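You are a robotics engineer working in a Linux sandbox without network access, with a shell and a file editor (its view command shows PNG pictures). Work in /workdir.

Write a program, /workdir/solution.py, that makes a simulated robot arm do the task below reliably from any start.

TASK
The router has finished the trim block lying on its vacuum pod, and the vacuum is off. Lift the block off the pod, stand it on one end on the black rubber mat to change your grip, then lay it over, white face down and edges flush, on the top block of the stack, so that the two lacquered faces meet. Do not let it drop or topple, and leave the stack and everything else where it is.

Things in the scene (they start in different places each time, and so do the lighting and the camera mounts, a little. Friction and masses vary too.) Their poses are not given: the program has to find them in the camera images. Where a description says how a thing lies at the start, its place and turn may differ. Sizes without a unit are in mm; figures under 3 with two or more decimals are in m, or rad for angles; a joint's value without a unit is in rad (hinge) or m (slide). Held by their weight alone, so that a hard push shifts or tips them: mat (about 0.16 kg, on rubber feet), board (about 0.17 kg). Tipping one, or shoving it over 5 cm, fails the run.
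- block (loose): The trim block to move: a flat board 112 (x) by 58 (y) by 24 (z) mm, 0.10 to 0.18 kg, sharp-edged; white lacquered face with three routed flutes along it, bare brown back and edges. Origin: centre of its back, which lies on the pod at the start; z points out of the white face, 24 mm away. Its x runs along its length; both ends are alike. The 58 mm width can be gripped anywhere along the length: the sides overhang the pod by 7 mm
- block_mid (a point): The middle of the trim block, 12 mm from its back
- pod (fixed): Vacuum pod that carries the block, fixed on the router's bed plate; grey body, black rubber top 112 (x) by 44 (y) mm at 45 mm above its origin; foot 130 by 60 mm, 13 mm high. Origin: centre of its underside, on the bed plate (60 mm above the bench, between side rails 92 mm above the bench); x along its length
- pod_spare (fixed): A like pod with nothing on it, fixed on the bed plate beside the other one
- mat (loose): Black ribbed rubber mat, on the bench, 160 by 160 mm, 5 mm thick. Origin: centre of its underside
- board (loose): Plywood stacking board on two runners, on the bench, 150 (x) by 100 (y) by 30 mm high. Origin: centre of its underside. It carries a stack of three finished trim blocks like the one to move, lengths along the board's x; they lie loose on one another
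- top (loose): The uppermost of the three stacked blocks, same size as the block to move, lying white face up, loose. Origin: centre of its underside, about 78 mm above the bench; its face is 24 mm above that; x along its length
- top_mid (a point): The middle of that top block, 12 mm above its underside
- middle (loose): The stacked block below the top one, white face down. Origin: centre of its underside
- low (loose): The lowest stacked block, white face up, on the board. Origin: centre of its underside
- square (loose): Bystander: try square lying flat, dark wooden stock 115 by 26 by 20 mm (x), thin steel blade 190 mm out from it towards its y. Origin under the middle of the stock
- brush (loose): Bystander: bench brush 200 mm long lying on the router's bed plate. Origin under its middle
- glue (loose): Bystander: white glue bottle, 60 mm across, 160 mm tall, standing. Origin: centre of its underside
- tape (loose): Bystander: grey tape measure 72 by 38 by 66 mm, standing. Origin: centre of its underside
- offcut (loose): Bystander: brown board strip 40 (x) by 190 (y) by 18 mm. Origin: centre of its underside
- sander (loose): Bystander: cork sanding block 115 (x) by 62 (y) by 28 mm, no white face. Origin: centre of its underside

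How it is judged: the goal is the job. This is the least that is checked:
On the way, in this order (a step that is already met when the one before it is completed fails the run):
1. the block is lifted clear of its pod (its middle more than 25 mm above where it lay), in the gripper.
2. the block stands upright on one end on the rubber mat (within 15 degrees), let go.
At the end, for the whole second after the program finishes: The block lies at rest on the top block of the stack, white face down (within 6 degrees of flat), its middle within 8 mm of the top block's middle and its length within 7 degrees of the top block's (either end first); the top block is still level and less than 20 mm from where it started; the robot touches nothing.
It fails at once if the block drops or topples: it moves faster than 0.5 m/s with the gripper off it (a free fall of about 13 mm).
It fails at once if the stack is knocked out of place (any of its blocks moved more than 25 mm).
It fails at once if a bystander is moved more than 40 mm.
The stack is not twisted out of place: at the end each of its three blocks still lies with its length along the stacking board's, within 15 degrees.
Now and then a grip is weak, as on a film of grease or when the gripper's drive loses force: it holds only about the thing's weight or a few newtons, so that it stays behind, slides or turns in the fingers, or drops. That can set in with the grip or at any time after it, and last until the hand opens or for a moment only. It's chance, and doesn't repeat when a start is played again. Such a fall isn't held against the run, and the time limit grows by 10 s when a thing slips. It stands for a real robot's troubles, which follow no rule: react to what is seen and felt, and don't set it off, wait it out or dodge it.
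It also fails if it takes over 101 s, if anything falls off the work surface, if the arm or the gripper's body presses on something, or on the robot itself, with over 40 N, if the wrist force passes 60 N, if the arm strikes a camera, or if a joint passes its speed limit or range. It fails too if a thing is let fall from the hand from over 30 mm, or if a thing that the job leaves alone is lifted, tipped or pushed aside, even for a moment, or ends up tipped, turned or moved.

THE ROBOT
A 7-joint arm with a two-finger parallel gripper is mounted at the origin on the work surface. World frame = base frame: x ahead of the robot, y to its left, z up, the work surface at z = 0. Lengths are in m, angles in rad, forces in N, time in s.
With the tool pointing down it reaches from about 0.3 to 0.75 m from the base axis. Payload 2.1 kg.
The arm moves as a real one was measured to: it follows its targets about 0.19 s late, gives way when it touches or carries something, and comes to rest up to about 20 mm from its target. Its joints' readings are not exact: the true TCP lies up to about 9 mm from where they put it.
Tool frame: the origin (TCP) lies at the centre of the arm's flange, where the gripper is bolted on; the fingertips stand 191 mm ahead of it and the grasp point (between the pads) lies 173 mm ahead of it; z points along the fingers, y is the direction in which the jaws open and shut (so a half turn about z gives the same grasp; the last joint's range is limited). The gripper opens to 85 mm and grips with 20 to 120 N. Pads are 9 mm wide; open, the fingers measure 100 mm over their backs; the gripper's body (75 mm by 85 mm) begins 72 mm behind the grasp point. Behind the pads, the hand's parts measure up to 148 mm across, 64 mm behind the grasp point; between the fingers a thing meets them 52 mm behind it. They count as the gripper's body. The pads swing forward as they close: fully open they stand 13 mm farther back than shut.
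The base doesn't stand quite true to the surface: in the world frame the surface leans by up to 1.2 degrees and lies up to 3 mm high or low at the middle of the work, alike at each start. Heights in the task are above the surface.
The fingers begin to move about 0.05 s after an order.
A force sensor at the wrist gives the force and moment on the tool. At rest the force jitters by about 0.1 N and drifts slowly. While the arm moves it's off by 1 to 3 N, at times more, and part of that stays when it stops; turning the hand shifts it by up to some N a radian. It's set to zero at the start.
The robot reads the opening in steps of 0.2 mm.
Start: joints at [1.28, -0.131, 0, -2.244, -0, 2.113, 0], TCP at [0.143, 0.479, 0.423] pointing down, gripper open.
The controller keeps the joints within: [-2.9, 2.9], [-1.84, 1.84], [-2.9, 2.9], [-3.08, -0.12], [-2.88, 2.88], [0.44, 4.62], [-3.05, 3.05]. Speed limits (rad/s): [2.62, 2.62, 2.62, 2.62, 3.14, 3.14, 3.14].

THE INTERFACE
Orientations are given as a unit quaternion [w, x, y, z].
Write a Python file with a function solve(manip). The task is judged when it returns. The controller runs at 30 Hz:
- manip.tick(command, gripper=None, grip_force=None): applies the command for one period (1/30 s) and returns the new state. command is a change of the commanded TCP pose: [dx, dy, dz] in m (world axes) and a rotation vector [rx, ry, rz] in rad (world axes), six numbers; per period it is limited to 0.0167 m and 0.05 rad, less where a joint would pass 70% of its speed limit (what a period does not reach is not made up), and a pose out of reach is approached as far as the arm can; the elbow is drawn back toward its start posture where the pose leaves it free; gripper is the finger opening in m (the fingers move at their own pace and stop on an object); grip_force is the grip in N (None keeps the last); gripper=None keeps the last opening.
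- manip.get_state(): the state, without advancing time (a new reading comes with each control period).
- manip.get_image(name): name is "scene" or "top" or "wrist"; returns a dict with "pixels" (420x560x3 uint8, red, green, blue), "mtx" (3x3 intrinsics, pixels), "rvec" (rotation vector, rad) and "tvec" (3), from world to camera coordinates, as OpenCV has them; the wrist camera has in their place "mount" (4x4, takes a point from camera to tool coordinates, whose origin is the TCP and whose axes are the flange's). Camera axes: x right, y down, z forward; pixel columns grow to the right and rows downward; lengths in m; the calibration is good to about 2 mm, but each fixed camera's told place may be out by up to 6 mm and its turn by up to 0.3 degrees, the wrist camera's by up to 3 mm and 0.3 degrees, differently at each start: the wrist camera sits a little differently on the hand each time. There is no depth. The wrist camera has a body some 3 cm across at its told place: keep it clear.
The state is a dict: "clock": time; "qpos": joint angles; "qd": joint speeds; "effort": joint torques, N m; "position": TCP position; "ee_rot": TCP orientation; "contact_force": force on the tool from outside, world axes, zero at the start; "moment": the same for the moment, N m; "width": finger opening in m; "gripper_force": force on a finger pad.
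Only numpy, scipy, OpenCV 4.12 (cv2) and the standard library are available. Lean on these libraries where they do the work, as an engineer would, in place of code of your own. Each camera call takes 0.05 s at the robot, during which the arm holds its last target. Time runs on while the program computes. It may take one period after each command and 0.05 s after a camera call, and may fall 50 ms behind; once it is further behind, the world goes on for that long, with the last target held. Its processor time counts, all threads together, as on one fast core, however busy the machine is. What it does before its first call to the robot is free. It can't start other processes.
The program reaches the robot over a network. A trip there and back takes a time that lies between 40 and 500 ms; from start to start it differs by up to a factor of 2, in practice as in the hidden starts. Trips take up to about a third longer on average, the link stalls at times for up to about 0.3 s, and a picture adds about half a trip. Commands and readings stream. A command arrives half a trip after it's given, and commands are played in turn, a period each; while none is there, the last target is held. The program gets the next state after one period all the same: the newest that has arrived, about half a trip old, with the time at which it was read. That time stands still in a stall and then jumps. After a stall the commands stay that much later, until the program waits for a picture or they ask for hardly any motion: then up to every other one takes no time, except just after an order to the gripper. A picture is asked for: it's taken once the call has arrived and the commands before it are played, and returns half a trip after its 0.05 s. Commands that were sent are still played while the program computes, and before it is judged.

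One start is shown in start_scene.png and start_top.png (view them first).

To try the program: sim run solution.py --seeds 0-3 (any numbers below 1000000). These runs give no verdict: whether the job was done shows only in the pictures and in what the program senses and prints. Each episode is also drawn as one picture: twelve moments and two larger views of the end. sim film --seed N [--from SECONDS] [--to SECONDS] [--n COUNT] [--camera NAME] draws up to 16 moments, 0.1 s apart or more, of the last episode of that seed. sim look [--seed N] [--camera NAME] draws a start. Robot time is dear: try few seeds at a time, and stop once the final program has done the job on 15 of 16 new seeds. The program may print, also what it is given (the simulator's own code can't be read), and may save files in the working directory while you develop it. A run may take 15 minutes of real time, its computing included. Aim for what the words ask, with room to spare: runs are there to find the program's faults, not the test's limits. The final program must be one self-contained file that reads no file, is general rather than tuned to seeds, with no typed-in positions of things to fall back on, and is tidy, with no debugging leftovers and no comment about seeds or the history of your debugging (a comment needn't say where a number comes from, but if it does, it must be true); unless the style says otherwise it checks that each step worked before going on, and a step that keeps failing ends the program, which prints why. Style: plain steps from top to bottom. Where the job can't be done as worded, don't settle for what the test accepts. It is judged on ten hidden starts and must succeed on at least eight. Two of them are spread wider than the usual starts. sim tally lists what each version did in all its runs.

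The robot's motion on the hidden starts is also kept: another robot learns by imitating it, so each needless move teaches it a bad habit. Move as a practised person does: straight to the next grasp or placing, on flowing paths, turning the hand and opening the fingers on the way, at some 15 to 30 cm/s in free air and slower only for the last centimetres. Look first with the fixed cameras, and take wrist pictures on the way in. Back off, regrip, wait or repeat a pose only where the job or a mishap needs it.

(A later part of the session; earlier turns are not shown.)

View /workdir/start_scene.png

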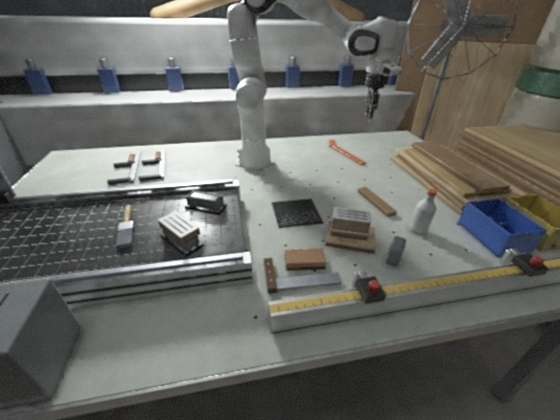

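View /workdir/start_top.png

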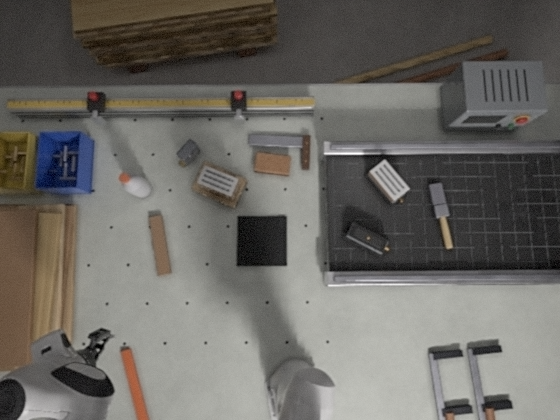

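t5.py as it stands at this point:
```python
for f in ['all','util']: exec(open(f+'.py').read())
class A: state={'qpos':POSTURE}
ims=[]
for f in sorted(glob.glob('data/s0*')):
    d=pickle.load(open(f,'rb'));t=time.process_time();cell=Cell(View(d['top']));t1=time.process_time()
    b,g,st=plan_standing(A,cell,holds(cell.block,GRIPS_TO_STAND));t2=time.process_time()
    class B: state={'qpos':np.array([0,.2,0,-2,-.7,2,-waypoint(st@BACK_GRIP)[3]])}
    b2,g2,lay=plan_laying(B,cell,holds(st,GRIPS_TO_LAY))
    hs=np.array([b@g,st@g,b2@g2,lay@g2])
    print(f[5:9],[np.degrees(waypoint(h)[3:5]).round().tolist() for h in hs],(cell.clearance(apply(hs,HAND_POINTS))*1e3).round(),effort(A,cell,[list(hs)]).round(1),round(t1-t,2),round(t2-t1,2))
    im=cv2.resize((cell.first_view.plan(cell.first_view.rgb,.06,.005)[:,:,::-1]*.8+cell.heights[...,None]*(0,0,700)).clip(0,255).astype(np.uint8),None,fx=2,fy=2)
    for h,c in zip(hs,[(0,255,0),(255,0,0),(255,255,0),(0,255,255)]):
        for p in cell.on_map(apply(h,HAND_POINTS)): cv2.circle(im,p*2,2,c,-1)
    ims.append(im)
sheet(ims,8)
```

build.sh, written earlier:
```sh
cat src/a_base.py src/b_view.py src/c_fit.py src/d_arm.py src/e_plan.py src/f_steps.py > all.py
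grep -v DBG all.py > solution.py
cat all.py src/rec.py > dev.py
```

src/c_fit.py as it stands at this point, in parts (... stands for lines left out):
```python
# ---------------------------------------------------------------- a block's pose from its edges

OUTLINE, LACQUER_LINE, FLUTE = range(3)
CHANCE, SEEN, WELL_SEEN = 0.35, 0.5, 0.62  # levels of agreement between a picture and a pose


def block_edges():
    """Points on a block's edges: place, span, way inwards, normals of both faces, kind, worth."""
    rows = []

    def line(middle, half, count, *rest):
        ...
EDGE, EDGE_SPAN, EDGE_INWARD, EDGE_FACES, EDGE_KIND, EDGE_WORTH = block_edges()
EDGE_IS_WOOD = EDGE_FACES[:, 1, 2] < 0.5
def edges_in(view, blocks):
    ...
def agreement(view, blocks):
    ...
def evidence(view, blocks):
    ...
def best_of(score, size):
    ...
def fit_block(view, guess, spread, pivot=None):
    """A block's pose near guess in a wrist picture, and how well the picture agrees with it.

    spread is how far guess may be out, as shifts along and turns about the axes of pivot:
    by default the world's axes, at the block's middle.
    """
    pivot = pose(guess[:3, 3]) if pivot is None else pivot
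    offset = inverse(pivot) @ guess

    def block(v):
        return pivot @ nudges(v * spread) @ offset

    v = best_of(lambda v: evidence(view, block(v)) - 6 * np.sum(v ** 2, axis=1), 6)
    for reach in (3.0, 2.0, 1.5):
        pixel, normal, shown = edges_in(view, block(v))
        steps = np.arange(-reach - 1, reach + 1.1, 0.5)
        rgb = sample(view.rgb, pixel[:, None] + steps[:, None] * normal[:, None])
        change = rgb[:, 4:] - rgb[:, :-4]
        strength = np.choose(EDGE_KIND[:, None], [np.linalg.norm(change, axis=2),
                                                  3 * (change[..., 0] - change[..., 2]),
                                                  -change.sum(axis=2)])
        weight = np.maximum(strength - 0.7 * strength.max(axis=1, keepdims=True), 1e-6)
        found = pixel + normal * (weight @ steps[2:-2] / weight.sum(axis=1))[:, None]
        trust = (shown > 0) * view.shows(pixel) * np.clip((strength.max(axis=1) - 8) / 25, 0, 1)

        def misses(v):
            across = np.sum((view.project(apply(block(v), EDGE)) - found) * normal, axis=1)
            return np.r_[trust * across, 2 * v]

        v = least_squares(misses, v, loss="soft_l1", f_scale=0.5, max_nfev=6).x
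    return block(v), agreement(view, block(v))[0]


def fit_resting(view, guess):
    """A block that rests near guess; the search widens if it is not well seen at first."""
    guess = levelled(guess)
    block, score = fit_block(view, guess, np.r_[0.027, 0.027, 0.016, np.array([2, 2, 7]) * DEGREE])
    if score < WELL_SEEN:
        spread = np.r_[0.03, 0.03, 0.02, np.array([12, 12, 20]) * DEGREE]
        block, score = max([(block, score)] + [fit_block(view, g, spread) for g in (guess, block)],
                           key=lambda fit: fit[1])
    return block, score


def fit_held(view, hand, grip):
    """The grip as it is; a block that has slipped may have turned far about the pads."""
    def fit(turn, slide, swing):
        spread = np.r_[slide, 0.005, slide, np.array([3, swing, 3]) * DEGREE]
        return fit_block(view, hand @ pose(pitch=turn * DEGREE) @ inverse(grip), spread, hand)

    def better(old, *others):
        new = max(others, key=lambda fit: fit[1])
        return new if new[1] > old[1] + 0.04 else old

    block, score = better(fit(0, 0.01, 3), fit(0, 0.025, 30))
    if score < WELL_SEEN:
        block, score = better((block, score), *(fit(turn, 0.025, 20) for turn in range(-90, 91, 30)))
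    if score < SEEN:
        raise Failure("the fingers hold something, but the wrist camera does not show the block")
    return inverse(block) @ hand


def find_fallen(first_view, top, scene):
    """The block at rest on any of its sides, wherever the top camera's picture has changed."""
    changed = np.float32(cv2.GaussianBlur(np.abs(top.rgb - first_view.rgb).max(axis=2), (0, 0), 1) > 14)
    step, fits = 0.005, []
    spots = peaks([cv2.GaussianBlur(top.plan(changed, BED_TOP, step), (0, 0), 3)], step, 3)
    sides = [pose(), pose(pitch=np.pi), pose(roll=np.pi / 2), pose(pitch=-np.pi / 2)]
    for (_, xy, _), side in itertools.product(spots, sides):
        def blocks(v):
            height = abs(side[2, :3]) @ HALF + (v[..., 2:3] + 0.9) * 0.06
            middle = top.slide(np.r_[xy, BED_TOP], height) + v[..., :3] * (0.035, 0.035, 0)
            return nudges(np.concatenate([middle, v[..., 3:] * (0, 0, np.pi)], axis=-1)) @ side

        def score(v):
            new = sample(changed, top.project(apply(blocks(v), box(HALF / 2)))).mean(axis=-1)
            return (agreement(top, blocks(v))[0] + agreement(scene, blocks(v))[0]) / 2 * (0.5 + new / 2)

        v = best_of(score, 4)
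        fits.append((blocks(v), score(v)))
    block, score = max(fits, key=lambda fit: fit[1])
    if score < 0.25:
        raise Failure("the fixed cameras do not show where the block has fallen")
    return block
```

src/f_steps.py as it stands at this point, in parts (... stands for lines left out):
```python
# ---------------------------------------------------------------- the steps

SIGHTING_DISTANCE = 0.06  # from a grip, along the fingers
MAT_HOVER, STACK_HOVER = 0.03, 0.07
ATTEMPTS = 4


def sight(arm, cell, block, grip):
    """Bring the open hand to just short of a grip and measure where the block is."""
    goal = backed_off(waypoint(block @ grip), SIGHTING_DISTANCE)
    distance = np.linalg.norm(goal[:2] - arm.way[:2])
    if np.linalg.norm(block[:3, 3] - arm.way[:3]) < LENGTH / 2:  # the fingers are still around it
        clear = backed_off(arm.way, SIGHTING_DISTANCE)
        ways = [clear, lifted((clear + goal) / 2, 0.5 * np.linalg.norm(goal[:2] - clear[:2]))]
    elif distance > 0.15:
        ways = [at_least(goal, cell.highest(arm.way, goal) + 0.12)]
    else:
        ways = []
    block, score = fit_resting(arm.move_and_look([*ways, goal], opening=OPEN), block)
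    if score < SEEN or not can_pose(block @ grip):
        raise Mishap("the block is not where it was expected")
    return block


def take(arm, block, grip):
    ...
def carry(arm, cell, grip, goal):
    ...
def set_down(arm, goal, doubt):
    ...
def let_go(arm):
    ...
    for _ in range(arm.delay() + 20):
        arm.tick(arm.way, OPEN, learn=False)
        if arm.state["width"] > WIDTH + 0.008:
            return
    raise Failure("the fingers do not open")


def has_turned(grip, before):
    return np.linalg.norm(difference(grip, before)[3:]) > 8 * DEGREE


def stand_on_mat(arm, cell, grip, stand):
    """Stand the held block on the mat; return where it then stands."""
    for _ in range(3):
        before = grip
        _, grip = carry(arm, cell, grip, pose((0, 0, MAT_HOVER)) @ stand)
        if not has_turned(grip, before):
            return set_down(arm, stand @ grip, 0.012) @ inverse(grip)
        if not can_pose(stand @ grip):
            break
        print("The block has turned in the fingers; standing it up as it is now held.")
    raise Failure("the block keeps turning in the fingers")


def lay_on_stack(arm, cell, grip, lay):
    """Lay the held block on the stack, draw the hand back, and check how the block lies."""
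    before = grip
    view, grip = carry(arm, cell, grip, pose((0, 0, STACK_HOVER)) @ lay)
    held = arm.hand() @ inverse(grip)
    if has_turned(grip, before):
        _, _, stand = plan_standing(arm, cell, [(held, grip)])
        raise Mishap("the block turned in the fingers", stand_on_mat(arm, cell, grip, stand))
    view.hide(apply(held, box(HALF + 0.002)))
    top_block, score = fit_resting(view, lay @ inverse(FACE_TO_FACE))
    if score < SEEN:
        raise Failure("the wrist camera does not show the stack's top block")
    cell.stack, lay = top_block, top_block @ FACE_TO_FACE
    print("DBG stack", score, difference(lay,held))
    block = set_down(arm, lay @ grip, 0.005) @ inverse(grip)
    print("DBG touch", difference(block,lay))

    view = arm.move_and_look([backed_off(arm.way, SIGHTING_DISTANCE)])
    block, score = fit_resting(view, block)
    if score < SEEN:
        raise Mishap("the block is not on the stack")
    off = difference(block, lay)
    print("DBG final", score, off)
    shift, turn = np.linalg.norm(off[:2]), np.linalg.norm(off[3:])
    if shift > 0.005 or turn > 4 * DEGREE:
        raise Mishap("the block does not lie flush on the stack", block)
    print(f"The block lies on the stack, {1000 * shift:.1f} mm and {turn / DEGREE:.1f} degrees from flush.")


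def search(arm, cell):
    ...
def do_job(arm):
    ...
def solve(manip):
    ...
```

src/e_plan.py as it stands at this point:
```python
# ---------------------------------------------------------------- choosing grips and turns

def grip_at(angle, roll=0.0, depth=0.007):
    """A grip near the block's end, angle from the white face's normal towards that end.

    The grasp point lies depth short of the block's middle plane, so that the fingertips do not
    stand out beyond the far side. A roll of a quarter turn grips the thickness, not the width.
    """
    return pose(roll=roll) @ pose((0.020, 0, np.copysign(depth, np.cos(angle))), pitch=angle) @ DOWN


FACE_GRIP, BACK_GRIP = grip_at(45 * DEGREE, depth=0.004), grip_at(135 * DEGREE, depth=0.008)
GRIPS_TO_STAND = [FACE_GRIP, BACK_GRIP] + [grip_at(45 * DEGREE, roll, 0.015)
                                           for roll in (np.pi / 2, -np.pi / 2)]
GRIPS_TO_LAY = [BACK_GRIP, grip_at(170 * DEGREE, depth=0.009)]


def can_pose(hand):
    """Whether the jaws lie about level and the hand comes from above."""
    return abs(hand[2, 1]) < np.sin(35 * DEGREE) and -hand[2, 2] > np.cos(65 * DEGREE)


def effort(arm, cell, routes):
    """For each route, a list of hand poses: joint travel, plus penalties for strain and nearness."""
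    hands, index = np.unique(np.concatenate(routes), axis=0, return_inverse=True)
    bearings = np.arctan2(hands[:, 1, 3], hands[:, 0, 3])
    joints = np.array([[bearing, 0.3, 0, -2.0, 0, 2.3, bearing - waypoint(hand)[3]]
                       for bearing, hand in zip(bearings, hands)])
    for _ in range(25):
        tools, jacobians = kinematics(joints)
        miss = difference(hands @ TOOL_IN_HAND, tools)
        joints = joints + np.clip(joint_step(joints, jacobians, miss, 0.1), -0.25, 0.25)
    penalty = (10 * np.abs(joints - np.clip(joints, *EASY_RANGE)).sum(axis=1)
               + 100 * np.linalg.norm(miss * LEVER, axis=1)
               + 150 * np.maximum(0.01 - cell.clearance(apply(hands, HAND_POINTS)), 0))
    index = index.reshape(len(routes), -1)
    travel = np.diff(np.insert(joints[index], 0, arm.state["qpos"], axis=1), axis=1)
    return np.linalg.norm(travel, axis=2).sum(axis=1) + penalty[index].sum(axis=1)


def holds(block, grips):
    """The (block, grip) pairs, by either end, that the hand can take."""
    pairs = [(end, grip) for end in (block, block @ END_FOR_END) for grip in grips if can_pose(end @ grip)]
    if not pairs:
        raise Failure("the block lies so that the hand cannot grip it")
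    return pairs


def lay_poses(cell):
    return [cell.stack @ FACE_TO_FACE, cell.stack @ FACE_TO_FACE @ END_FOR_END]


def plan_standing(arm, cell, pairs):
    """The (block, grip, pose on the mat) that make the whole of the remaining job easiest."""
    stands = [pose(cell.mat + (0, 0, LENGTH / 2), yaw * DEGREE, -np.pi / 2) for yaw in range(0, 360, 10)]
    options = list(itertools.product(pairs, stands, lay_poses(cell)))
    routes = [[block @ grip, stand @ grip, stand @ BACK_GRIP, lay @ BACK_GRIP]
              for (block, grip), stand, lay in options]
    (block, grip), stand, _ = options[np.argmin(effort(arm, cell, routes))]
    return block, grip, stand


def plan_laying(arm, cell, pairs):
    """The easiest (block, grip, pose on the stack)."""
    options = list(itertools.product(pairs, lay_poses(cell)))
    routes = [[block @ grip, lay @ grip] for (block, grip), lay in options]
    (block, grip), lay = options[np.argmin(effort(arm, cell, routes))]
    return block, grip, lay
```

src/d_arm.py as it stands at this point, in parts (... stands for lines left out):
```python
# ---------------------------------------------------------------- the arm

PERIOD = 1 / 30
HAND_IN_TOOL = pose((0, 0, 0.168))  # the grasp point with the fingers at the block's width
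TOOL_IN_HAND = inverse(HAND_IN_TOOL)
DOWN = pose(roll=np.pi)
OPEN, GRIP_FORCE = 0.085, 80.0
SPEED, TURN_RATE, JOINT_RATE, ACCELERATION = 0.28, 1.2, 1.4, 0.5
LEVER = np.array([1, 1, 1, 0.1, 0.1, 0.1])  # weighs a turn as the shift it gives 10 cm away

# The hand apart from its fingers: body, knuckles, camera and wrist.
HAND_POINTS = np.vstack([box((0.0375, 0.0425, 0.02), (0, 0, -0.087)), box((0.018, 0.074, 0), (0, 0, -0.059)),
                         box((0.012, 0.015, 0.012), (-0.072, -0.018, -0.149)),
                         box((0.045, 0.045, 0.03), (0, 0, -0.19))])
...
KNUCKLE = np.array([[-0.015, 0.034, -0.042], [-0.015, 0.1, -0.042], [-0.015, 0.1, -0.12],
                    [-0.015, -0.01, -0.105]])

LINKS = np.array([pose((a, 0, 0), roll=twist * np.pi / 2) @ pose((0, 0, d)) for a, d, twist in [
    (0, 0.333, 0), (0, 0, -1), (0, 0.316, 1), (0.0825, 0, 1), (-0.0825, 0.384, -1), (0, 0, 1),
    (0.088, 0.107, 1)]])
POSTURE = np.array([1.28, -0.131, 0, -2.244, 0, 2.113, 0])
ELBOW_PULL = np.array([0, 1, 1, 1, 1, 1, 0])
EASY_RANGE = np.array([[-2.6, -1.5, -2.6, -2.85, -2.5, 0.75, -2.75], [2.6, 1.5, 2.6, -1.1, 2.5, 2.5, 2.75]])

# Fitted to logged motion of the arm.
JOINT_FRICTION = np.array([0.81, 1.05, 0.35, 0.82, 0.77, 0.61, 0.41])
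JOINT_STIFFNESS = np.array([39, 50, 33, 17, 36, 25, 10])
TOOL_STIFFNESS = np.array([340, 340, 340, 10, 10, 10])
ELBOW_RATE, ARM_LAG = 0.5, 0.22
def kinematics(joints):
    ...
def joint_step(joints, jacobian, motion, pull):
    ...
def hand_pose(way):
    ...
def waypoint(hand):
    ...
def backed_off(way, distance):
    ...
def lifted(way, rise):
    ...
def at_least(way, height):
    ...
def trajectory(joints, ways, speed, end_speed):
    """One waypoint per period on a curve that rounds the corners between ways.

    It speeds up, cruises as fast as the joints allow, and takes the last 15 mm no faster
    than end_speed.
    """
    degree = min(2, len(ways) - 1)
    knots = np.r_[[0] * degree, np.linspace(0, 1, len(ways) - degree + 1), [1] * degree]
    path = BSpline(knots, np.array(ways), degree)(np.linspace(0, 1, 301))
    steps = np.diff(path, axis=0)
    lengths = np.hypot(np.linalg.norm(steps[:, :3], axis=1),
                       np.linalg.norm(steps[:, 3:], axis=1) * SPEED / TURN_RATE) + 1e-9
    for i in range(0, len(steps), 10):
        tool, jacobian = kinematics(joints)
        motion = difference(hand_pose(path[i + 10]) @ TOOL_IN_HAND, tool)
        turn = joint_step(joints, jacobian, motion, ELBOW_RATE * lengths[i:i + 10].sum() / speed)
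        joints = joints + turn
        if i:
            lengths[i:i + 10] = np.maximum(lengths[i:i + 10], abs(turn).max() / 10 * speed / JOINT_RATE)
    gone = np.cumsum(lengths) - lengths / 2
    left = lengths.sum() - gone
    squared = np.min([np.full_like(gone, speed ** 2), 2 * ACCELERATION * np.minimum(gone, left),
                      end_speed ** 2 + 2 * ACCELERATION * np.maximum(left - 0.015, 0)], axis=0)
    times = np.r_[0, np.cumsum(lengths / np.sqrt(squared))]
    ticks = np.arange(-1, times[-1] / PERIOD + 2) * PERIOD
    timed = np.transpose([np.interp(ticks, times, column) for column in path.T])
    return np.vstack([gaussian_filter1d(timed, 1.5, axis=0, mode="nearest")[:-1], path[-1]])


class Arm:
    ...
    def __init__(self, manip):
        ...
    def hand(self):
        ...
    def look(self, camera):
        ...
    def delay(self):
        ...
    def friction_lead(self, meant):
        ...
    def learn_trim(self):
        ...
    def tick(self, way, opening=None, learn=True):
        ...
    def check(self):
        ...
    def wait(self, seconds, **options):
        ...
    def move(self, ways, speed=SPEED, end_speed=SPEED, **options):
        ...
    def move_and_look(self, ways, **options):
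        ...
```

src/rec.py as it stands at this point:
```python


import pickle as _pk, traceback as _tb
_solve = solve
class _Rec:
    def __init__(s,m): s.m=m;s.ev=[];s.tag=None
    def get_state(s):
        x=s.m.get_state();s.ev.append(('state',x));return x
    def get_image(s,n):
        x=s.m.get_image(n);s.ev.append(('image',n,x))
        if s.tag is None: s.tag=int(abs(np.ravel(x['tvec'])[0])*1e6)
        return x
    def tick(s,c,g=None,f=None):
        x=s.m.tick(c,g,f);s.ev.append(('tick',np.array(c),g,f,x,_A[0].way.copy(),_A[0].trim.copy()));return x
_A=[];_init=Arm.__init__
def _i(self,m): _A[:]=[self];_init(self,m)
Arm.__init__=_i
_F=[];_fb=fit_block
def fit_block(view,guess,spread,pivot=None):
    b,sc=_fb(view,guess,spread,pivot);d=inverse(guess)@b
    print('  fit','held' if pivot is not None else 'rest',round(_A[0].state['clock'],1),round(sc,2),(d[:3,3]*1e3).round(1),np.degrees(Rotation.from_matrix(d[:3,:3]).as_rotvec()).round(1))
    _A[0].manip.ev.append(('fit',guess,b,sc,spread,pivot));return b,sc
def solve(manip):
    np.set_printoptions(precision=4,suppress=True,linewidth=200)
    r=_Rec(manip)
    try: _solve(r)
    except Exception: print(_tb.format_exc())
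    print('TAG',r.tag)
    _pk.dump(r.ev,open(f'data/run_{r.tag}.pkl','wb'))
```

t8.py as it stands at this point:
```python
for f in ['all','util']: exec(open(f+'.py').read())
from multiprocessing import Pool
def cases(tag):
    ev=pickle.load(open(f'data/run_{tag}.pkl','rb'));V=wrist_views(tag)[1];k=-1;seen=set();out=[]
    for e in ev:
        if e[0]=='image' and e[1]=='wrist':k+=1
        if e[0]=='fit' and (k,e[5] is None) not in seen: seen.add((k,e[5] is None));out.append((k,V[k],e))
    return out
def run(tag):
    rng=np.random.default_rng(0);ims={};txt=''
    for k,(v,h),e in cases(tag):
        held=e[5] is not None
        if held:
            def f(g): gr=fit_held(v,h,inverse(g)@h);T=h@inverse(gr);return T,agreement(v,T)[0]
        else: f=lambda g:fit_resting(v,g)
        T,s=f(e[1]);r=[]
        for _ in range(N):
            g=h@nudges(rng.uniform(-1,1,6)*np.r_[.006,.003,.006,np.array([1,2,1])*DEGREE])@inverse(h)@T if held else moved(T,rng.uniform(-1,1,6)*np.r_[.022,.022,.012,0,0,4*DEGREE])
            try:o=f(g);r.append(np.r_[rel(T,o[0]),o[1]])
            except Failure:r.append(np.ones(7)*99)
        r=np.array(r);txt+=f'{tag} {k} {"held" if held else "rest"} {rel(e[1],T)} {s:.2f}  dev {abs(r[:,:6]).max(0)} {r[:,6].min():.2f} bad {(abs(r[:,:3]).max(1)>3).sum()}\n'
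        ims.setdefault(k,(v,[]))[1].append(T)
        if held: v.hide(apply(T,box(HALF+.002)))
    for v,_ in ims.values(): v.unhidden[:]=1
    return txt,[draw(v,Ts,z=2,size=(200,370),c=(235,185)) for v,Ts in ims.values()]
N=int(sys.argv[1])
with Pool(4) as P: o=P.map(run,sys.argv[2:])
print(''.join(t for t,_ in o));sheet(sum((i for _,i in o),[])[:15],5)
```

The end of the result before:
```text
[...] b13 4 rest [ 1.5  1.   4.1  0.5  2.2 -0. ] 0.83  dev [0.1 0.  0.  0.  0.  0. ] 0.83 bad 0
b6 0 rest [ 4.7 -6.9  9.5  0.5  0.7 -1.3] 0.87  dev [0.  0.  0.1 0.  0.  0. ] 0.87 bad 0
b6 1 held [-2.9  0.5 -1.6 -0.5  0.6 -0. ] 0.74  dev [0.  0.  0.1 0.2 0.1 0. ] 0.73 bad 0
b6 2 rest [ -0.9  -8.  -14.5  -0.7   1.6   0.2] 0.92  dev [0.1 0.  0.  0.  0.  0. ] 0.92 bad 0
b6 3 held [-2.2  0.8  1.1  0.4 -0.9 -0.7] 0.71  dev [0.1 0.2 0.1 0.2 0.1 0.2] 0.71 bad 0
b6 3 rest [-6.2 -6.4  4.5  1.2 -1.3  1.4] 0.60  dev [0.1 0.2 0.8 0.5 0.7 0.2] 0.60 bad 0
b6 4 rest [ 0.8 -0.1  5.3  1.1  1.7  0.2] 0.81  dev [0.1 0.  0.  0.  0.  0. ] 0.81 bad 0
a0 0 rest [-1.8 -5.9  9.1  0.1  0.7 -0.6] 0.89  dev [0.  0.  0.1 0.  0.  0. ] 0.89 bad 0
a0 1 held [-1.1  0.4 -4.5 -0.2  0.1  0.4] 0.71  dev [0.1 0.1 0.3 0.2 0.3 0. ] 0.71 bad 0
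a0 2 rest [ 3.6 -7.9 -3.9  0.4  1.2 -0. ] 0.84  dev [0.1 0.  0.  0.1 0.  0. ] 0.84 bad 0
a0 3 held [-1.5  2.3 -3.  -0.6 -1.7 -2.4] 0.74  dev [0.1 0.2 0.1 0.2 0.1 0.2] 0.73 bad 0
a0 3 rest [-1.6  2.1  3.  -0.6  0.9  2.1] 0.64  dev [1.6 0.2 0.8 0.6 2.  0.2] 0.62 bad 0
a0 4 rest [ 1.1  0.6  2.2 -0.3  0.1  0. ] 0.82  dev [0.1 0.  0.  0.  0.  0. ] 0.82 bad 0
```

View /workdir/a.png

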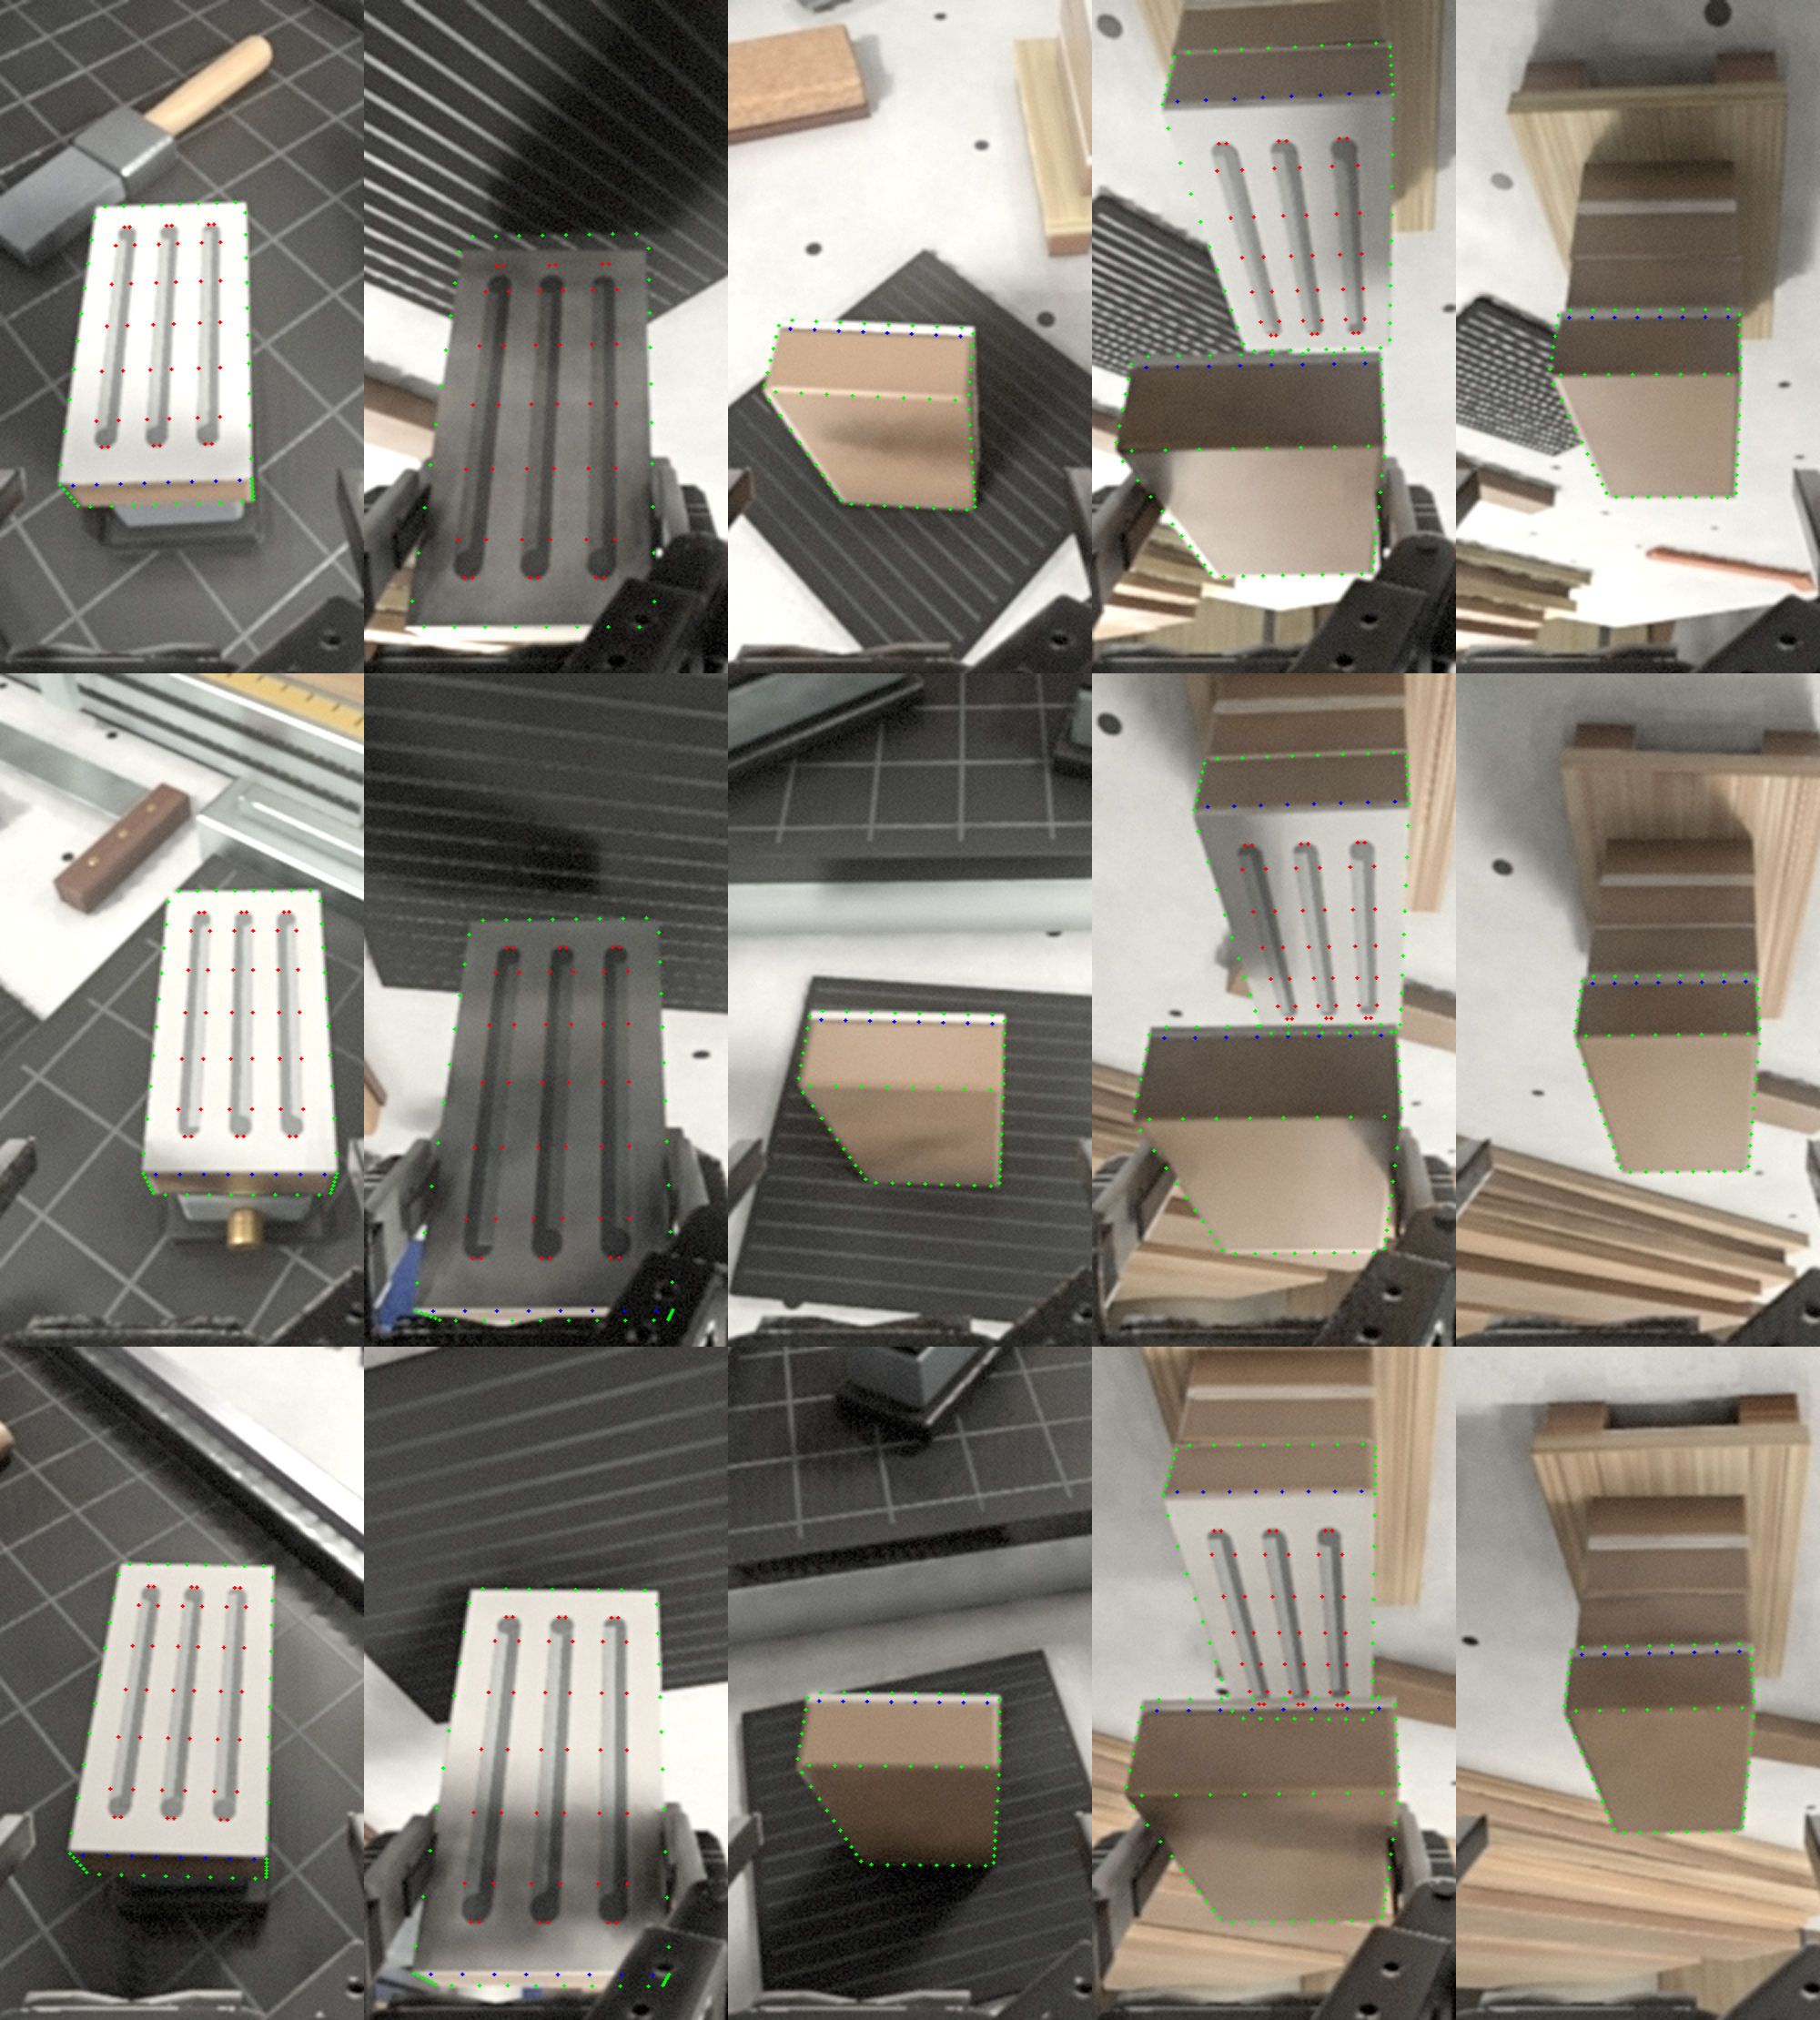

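```bash
cd /workdir; python3 - <<'E'
s=open('src/c_fit.py').read()
a=s.index('def fit_resting');b=s.index('def find_fallen')
s=s[:a]+'''def best_seen(view, blocks):
    return blocks[np.argmax(evidence(view, np.array(blocks)))]


def is_seen(view, block, level=SEEN):
    return agreement(view, block)[0] > level


def fit_resting(view, guess):
    """A block that rests near guess, or None. The search widens if the first fit is poor."""
    guess = levelled(guess)
    block = fit_block(view, guess, np.r_[0.027, 0.027, 0.016, np.array([2, 2, 7]) * DEGREE])
    if not is_seen(view, block, WELL_SEEN):
        spread = np.r_[0.035, 0.035, 0.02, np.array([15, 15, 20]) * DEGREE]
        block = best_seen(view, [block] + [fit_block(view, g, spread) for g in (guess, block)])
    return block if is_seen(view, block) else None


def fit_held(view, hand, grip):
    """The grip as it is now. A block that has slipped may have turned far about the pads."""
    def fit(turn, slide, swing):
        spread = np.r_[slide, 0.004, slide, np.array([1.5, swing, 1.5]) * DEGREE]
        return fit_block(view, hand @ pose(pitch=turn * DEGREE) @ inverse(grip), spread, hand)

    block = fit(0, 0.01, 2.5)
    turns = [0] if is_seen(view, block, WELL_SEEN) else range(-90, 91, 30)
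    slipped = best_seen(view, [fit(turn, 0.025, 25) for turn in turns])
    if has_slipped(slipped, block) and evidence(view, slipped) > 1.1 * evidence(view, block):
        block = slipped
    if not is_seen(view, block):
        raise Failure("the fingers hold something, but the wrist camera does not show the block")
    return inverse(block) @ hand


def has_slipped(a, b):
    change = difference(a, b)
    return np.linalg.norm(change[:3]) > 0.015 or np.linalg.norm(change[3:]) > 7 * DEGREE


'''+s[b:]
s=s.replace('return block(v), agreement(view, block(v))[0]','return block(v)').replace(' in a wrist picture, and how well the picture agrees with it.',' in a wrist picture: a broad search, then a fit to the edges.').replace('0.35, 0.5, 0.62','0.35, 0.48, 0.58')
s=s.replace('''has_slipped(slipped, block) and evidence(view, slipped) > 1.1 * evidence(view, block):''','''evidence(view, slipped) > (1.1 if has_slipped(slipped, block) else 1.3) * evidence(view, block):''')
open('src/c_fit.py','w').write(s)

s=open('src/f_steps.py').read()
s=s.replace('''    block, score = fit_resting(arm.move_and_look([*ways, goal], opening=OPEN), block)
    if score < SEEN or not''','''    block = fit_resting(arm.move_and_look([*ways, goal], opening=OPEN), block)
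    if block is None or not''')
s=s.replace('top_block, score = fit','top_block = fit').replace('''    if score < SEEN:
        raise Failure("the wrist''','''    if top_block is None:
        raise Failure("the wrist''').replace('''block, score = fit_resting(view, block)
    if score < SEEN:''','''block = fit_resting(view, block)
    if block is None:''').replace('", score, ','", ')
a=s.index('def has_turned');b=s.index('def stand_on_mat');s=s[:a]+s[b:]
s=s.replace('has_turned','has_slipped').replace('SIGHTING_DISTANCE = 0.06  # from a grip, along the fingers\n','')
open('src/f_steps.py','w').write(s)

s=open('src/e_plan.py').read()
s=s.replace('def grip_at','''SIGHTING_DISTANCE = 0.06  # the open hand looks at the block from this far back along the fingers
SIGHTING = pose((0, 0, -SIGHTING_DISTANCE))


def grip_at''')
s=s.replace('''    routes = [[block @ grip, stand @ grip, stand @ BACK_GRIP, lay @ BACK_GRIP]
''','''    routes = [[block @ grip @ SIGHTING, block @ grip, stand @ grip, stand @ BACK_GRIP @ SIGHTING,
               stand @ BACK_GRIP, lay @ BACK_GRIP, lay @ BACK_GRIP @ SIGHTING]
''').replace('routes = [[block @ grip, lay @ grip] for (block, grip), lay in options]','''routes = [[block @ grip @ SIGHTING, block @ grip, lay @ grip, lay @ grip @ SIGHTING]
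              for (block, grip), lay in options]''')
open('src/e_plan.py','w').write(s)

s=open('src/d_arm.py').read()
s=s.replace('SPEED, TURN_RATE, JOINT_RATE, ACCELERATION = 0.28, 1.2, 1.4, 0.5','SPEED, TURN_RATE, ACCELERATION = 0.28, 1.2, 0.5\nJOINT_RATE = np.array([1.1, 0.8, 1.1, 0.9, 1.6, 1.5, 1.6])')
s=s.replace('abs(turn).max() / 10 * speed / JOINT_RATE','max(abs(turn) / JOINT_RATE) * speed / 10')
s=s.replace('2.6, -1.1, 2.5','2.6, -1.15, 2.5')
open('src/d_arm.py','w').write(s)
s=open('src/rec.py').read()
s=s.replace('b,sc=_fb(view,guess,spread,pivot)','b=_fb(view,guess,spread,pivot);sc=agreement(view,b)[0]').replace('return b,sc','return b').replace("round(sc,2),","round(sc,2),round(evidence(view,b)),")
open('src/rec.py','w').write(s)
s=open('t8.py').read()
s=s.replace('else: f=lambda g:fit_resting(v,g)','else: f=lambda g:((T:=fit_resting(v,g)),agreement(v,T)[0])').replace('except Failure','except Exception')
open('t8.py','w').write(s)
E
sh build.sh; export OMP_NUM_THREADS=1 OPENBLAS_NUM_THREADS=1; python3 t8.py 6 b1 b13 b6 a0 | grep held; python3 t5.py
cat > t9.py <<'E'
for f in ['all','util']: exec(open(f+'.py').read())
# kinematic dry run of the planned motion on each saved start and on harder variants
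class A:
    def __init__(s): s.q=POSTURE.copy();s.state={'qpos':s.q};s.way=waypoint(kinematics(s.q)[0]@HAND_IN_TOOL);s.Q=[];s.miss=0;s.W=[]
    def move(s,ways):
        for w in trajectory(s.q,[s.way,*ways],SPEED,SPEED):
            for p in (ELBOW_RATE/30,0):
                T,J=kinematics(s.q);e=difference(hand_pose(w)@TOOL_IN_HAND,T);s.q=s.q+joint_step(s.q,J,e,p)
            s.miss=max(s.miss,np.linalg.norm(e[:3]));s.Q.append(s.q);s.W.append(w)
        s.way=w;s.state={'qpos':s.q}
def dry(cell):
    a=A();b,g,st=plan_standing(a,cell,holds(cell.block,GRIPS_TO_STAND));w=waypoint(b@g);goal=backed_off(w,.06)
    a.move([at_least(goal,cell.highest(a.way,goal)+.12),goal]);a.move([w]);w2=waypoint(st@g);h=cell.highest(w,w2)+.115
    n0=len(a.W);a.move([at_least(w,h),at_least(w2,h),lifted(w2,.03)]);W1=a.W[n0:];a.move([w2])
    b2,g2,lay=plan_laying(a,cell,holds(st,GRIPS_TO_LAY));w3=waypoint(b2@g2);goal=backed_off(w3,.06);c=backed_off(w2,.06)
    a.move([c,lifted((c+goal)/2,.04),goal]);a.move([w3]);w4=waypoint(lay@g2);h=cell.highest(w3,w4)+.115
    n0=len(a.W);a.move([at_least(w3,h),at_least(w4,h),lifted(w4,.07)]);W2=a.W[n0:];a.move([w4]);a.move([backed_off(w4,.06)])
    Q=np.array(a.Q);H=np.array([hand_pose(x) for x in a.W])
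    def bc(W,g,p0,p1):
        W=[x for x in W if np.linalg.norm(x[:2]-p0[:2])>.05 and np.linalg.norm(x[:2]-p1[:2])>.05]
        return cell.clearance(apply(np.array([hand_pose(x)@inverse(g) for x in W]),box(HALF))).min()*1e3
    print(np.degrees([x[3] for x in (w,w2,w3,w4)]).round(),'T %.1f'%(len(Q)/30),'q4max %.2f q6max %.2f |q7| %.2f |q3| %.2f'%(Q[:,3].max(),Q[:,5].max(),abs(Q[:,6]).max(),abs(Q[:,2]).max()),'qd %.2f'%(abs(np.diff(Q,axis=0)).max()*30),'miss %.1f'%(a.miss*1e3),'clear hand %.0f block %.0f %.0f'%(cell.clearance(apply(H,HAND_POINTS)).min()*1e3,bc(W1,g,w,w2),bc(W2,g2,w3,w4)))
rng=np.random.default_rng(0)
for rep in range(3):
  for f in sorted(glob.glob('data/s0*')):
    cell=Cell(View(pickle.load(open(f,'rb'))['top']))
    if rep:
        cell.block=moved(cell.block,rng.uniform(-1,1,6)*[.04,.04,0,0,0,.35]);cell.stack=moved(cell.stack,rng.uniform(-1,1,6)*[.04,.03,0,0,0,.4])
    print(f[5:9],end=' ');dry(cell)
E
python3 t9.py
```

```text
b1 1 held [-1.9 -2.2 -2.9 -0.2 -0.5  0.5] 0.71  dev [0.6 0.2 1.1 0.7 0.7 0.1] 0.70 bad 0
b1 3 held [-4.4 -2.5  1.6  1.  -1.1 -0.4] 0.71  dev [0.2 0.1 0.1 0.4 0.  0.1] 0.71 bad 0
b13 1 held [-0.9  1.3 -1.1  0.5  1.1  0.1] 0.75  dev [0.  0.2 0.2 0.9 0.2 0.1] 0.74 bad 0
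b13 3 held [-5.   1.3  1.6  0.7 -2.1 -0.5] 0.68  dev [0.1 0.3 2.4 0.5 2.5 0.3] 0.71 bad 0
b6 1 held [-2.8  0.6 -1.5 -0.3  0.6 -0. ] 0.74  dev [0.1 0.1 0.1 0.7 0.1 0. ] 0.73 bad 0
b6 3 held [-2.2  0.8  1.1  0.4 -0.8 -0.7] 0.71  dev [0.2 0.2 0.1 0.5 0.2 0.3] 0.71 bad 0
a0 1 held [-1.1  0.4 -4.4 -0.1  0.1  0.3] 0.71  dev [0.1 0.1 0.3 0.7 0.2 0.1] 0.71 bad 0
a0 3 held [-2.   0.9 -1.   0.6  0.3 -0.8] 0.73  dev [0.5 1.4 2.  1.2 2.  1.6] 0.72 bad 0
s000 [[65.0, 45.0], [90.0, -45.0], [90.0, 45.0], [105.0, -45.0]] [50. 26. 45. 79.] [9.3] 0.45 0.04
s001 [[50.0, 45.0], [140.0, -45.0], [140.0, 45.0], [140.0, -45.0]] [ 50. 102. 102.  79.] [9.4] 0.46 0.04
s002 [[60.0, 45.0], [-60.0, -45.0], [-60.0, 45.0], [-70.0, -45.0]] [ 50. 102.  45.  79.] [9.7] 0.39 0.03
s003 [[65.0, 45.0], [100.0, -45.0], [100.0, 45.0], [100.0, -45.0]] [50. 26. 45. 79.] [9.4] 0.37 0.03
s004 [[45.0, 45.0], [100.0, -45.0], [100.0, 45.0], [125.0, -45.0]] [ 50.  26. 102.  79.] [8.4] 0.37 0.04
s005 [[35.0, 45.0], [130.0, -45.0], [130.0, 45.0], [95.0, -45.0]] [ 50. 102. 102.  67.] [9.4] 0.37 0.03
s006 [[50.0, 45.0], [90.0, -45.0], [90.0, 45.0], [130.0, -45.0]] [ 50.  10. 102.  79.] [9.2] 0.34 0.03
s007 [[75.0, 45.0], [100.0, -45.0], [100.0, 45.0], [80.0, -45.0]] [ 50.  26. 102.  79.] [9.6] 0.44 0.04
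s008 [[65.0, 45.0], [100.0, -45.0], [100.0, 45.0], [100.0, -45.0]] [50. 10. 13. 79.] [8.8] 0.43 0.04
s009 [[75.0, 45.0], [90.0, -45.0], [90.0, 45.0], [120.0, -45.0]] [ 50.  26. 102.  51.] [8.4] 0.43 0.04
s010 [[70.0, 45.0], [90.0, -45.0], [90.0, 45.0], [110.0, -45.0]] [ 50.  10. 102.  79.] [9.4] 0.43 0.04
s011 [[40.0, 45.0], [100.0, -45.0], [100.0, 45.0], [115.0, -45.0]] [50. 10. 45. 79.] [9.] 0.44 0.04
s012 [[-140.0, 45.0], [-100.0, -45.0], [-100.0, 45.0], [65.0, -45.0]] [50. 18. 10. 79.] [15.] 0.43 0.04
s013 [[-145.0, 45.0], [90.0, -45.0], [90.0, 45.0], [130.0, -45.0]] [ 50.  10. 102.  79.] [12.2] 0.44 0.04
s014 [[65.0, 45.0], [-60.0, -45.0], [-60.0, 45.0], [-65.0, -45.0]] [ 50. 102. 102.  79.] [9.4] 0.44 0.04
s015 [[50.0, 45.0], [100.0, -45.0], [100.0, 45.0], [120.0, -45.0]] [ 50.  26. 102.  79.] [9.3] 0.44 0.04
s000 [ 65.  90.  90. 105.] T 14.8 q4max -1.52 q6max 2.38 |q7| 2.50 |q3| 0.47 qd 1.60 miss 0.1 clear hand 17 block 42 44
s001 [ 50. 140. 140. 140.] T 16.3 q4max -1.26 q6max 2.38 |q7| 2.64 |q3| 0.50 qd 1.59 miss 0.2 clear hand 50 block 23 104
s002 [ 60. -60. -60. -70.] T 15.8 q4max -1.87 q6max 2.50 |q7| 2.44 |q3| 0.47 qd 1.60 miss 0.1 clear hand 35 block 66 46
s003 [ 65. 100. 100. 100.] T 14.4 q4max -2.06 q6max 2.37 |q7| 2.51 |q3| 0.47 qd 1.60 miss 0.1 clear hand 21 block 55 43
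s004 [ 45. 100. 100. 125.] T 14.9 q4max -1.49 q6max 2.31 |q7| 2.39 |q3| 0.46 qd 1.52 miss 0.2 clear hand 14 block 42 54
s005 [ 35. 130. 130.  95.] T 15.8 q4max -1.84 q6max 2.36 |q7| 2.50 |q3| 0.73 qd 1.60 miss 0.1 clear hand 50 block 30 103
s006 [ 50.  90.  90. 130.] T 15.2 q4max -1.27 q6max 2.39 |q7| 2.55 |q3| 0.49 qd 1.60 miss 0.1 clear hand 10 block 42 61
s007 [ 75. 100. 100.  80.] T 15.1 q4max -1.64 q6max 2.45 |q7| 2.47 |q3| 0.47 qd 1.59 miss 0.1 clear hand 26 block 45 52
s008 [ 65. 100. 100. 100.] T 14.5 q4max -1.60 q6max 2.31 |q7| 2.40 |q3| 0.45 qd 1.55 miss 0.1 clear hand 10 block 43 44
s009 [ 75.  90.  90. 120.] T 14.6 q4max -1.26 q6max 2.29 |q7| 2.36 |q3| 0.43 qd 1.48 miss 0.1 clear hand 26 block 53 55
s010 [ 70.  90.  90. 110.] T 14.9 q4max -1.77 q6max 2.41 |q7| 2.60 |q3| 0.46 qd 1.60 miss 0.1 clear hand 10 block 43 55
s011 [ 40. 100. 100. 115.] T 14.4 q4max -1.83 q6max 2.37 |q7| 2.51 |q3| 0.46 qd 1.59 miss 0.1 clear hand 10 block 44 44
s012 [-140. -100. -100.   65.] T 17.8 q4max -1.97 q6max 2.87 |q7| 2.55 |q3| 0.64 qd 1.69 miss 0.1 clear hand 10 block 50 55
s013 [-145.   90.   90.  130.] T 18.4 q4max -1.44 q6max 2.65 |q7| 2.41 |q3| 0.59 qd 1.65 miss 0.1 clear hand 10 block 38 50
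s014 [ 65. -60. -60. -65.] T 16.4 q4max -1.23 q6max 2.44 |q7| 2.33 |q3| 0.47 qd 1.58 miss 0.2 clear hand -40 block 45 59
s015 [ 50. 100. 100. 120.] T 15.1 q4max -1.45 q6max 2.40 |q7| 2.58 |q3| 0.50 qd 1.60 miss 0.1 clear hand 26 block 45 56
s000 [82. 90. 90. 82.] T 14.9 q4max -1.81 q6max 2.38 |q7| 2.50 |q3| 0.48 qd 1.60 miss 0.1 clear hand 17 block 42 42
s001 [ 52. 140. 140. 147.] T 16.7 q4max -1.24 q6max 2.38 |q7| 2.71 |q3| 0.50 qd 1.59 miss 0.2 clear hand 45 block 21 104
s002 [ 66. -60. -60. -79.] T 15.9 q4max -1.84 q6max 2.51 |q7| 2.44 |q3| 0.47 qd 1.61 miss 0.1 clear hand 35 block 66 44
s003 [ 58. 100. 100. 106.] T 14.3 q4max -2.06 q6max 2.37 |q7| 2.51 |q3| 0.49 qd 1.60 miss 0.1 clear hand 21 block 58 45
s004 [ 27. 100. 100. 104.] T 15.0 q4max -1.37 q6max 2.31 |q7| 2.39 |q3| 0.47 qd 1.52 miss 0.2 clear hand 14 block 43 57
s005 [ 42. 130. 130. 115.] T 15.7 q4max -1.96 q6max 2.36 |q7| 2.60 |q3| 0.67 qd 1.60 miss 0.2 clear hand 26 block 28 106
s006 [ 70.  90.  90. -37.] T 15.7 q4max -1.71 q6max 2.54 |q7| 2.56 |q3| 0.49 qd 1.62 miss 0.1 clear hand 10 block 48 92
s007 [ 84.  90.  90. 101.] T 14.9 q4max -1.85 q6max 2.35 |q7| 2.44 |q3| 0.48 qd 1.60 miss 0.1 clear hand 26 block 48 48
s008 [ 54. 100. 100. 120.] T 14.5 q4max -1.50 q6max 2.31 |q7| 2.40 |q3| 0.44 qd 1.55 miss 0.1 clear hand 10 block 46 41
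s009 [ 56.  90.  90. 100.] T 14.5 q4max -1.62 q6max 2.29 |q7| 2.37 |q3| 0.45 qd 1.48 miss 0.1 clear hand 26 block 53 57
s010 [ 60.  90.  90. 112.] T 15.0 q4max -1.62 q6max 2.41 |q7| 2.60 |q3| 0.46 qd 1.60 miss 0.1 clear hand 10 block 42 58
s011 [ 45. 100. 100.  99.] T 14.3 q4max -1.80 q6max 2.37 |q7| 2.51 |q3| 0.45 qd 1.59 miss 0.1 clear hand 10 block 44 45
s012 [ 53. 100. 100.  74.] T 14.8 q4max -1.24 q6max 2.51 |q7| 2.52 |q3| 0.42 qd 1.60 miss 0.2 clear hand 10 block 44 53
s013 [-148.  -80.  -80.  -33.] T 16.7 q4max -1.89 q6max 2.44 |q7| 2.41 |q3| 0.58 qd 1.59 miss 0.1 clear hand 10 block 50 66
s014 [ 52. -60. -60. -54.] T 16.3 q4max -1.23 q6max 2.41 |q7| 2.28 |q3| 0.48 qd 1.57 miss 0.2 clear hand -40 block 45 67
s015 [ 37. 100. 100. 121.] T 15.5 q4max -1.44 q6max 2.40 |q7| 2.57 |q3| 0.52 qd 1.60 miss 0.1 clear hand 26 block 43 56
s000 [76. 90. 90. 91.] T 15.0 q4max -1.74 q6max 2.38 |q7| 2.50 |q3| 0.48 qd 1.60 miss 0.1 clear hand 17 block 37 44
s001 [ 60. 140. 140. 135.] T 16.1 q4max -1.50 q6max 2.38 |q7| 2.65 |q3| 0.49 qd 1.59 miss 0.1 clear hand 34 block 23 103
s002 [ 45. -60. -60. -85.] T 15.8 q4max -1.68 q6max 2.46 |q7| 2.43 |q3| 0.48 qd 1.60 miss 0.1 clear hand 26 block 67 45
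s003 [ 77. 100. 100. 122.] T 14.5 q4max -2.05 q6max 2.37 |q7| 2.51 |q3| 0.44 qd 1.60 miss 0.1 clear hand 21 block 55 42
s004 [ 49. 100. 100. 117.] T 14.7 q4max -1.59 q6max 2.31 |q7| 2.40 |q3| 0.45 qd 1.52 miss 0.1 clear hand 14 block 45 53
s005 [ 18. 130. 130.  82.] T 16.1 q4max -1.41 q6max 2.36 |q7| 2.47 |q3| 0.69 qd 1.60 miss 0.2 clear hand 26 block 30 102
s006 [ 30. 100. 100. -28.] T 16.4 q4max -1.60 q6max 2.60 |q7| 2.59 |q3| 0.51 qd 1.63 miss 0.2 clear hand 10 block 43 58
s007 [ 85. 100. 100.  92.] T 15.1 q4max -1.72 q6max 2.37 |q7| 2.46 |q3| 0.48 qd 1.59 miss 0.1 clear hand 26 block 45 52
s008 [ 62. 100. 100. 115.] T 14.7 q4max -1.51 q6max 2.31 |q7| 2.39 |q3| 0.46 qd 1.54 miss 0.1 clear hand 10 block 38 41
s009 [ 88.  90.  90. 115.] T 14.5 q4max -1.37 q6max 2.29 |q7| 2.36 |q3| 0.42 qd 1.48 miss 0.1 clear hand 26 block 53 54
s010 [61. 90. 90. 91.] T 15.0 q4max -1.48 q6max 2.41 |q7| 2.60 |q3| 0.46 qd 1.60 miss 0.1 clear hand 10 block 42 55
s011 [ 33. 100. 100. 133.] T 14.6 q4max -1.67 q6max 2.37 |q7| 2.54 |q3| 0.47 qd 1.59 miss 0.1 clear hand 10 block 43 49
s012 [-131. -100. -100.   68.] T 17.7 q4max -1.94 q6max 2.83 |q7| 2.56 |q3| 0.61 qd 1.68 miss 0.1 clear hand 10 block 51 56
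s013 [-137.  -80.  -80.  -62.] T 16.1 q4max -1.57 q6max 2.37 |q7| 2.41 |q3| 0.58 qd 1.59 miss 0.1 clear hand 10 block 66 100
s014 [ 46. -60. -60. -70.] T 16.3 q4max -1.23 q6max 2.40 |q7| 2.33 |q3| 0.48 qd 1.56 miss 0.2 clear hand -40 block 45 56
s015 [ 44. 100. 100. 105.] T 15.1 q4max -1.78 q6max 2.40 |q7| 2.59 |q3| 0.52 qd 1.60 miss 0.1 clear hand 26 block 45 55
```

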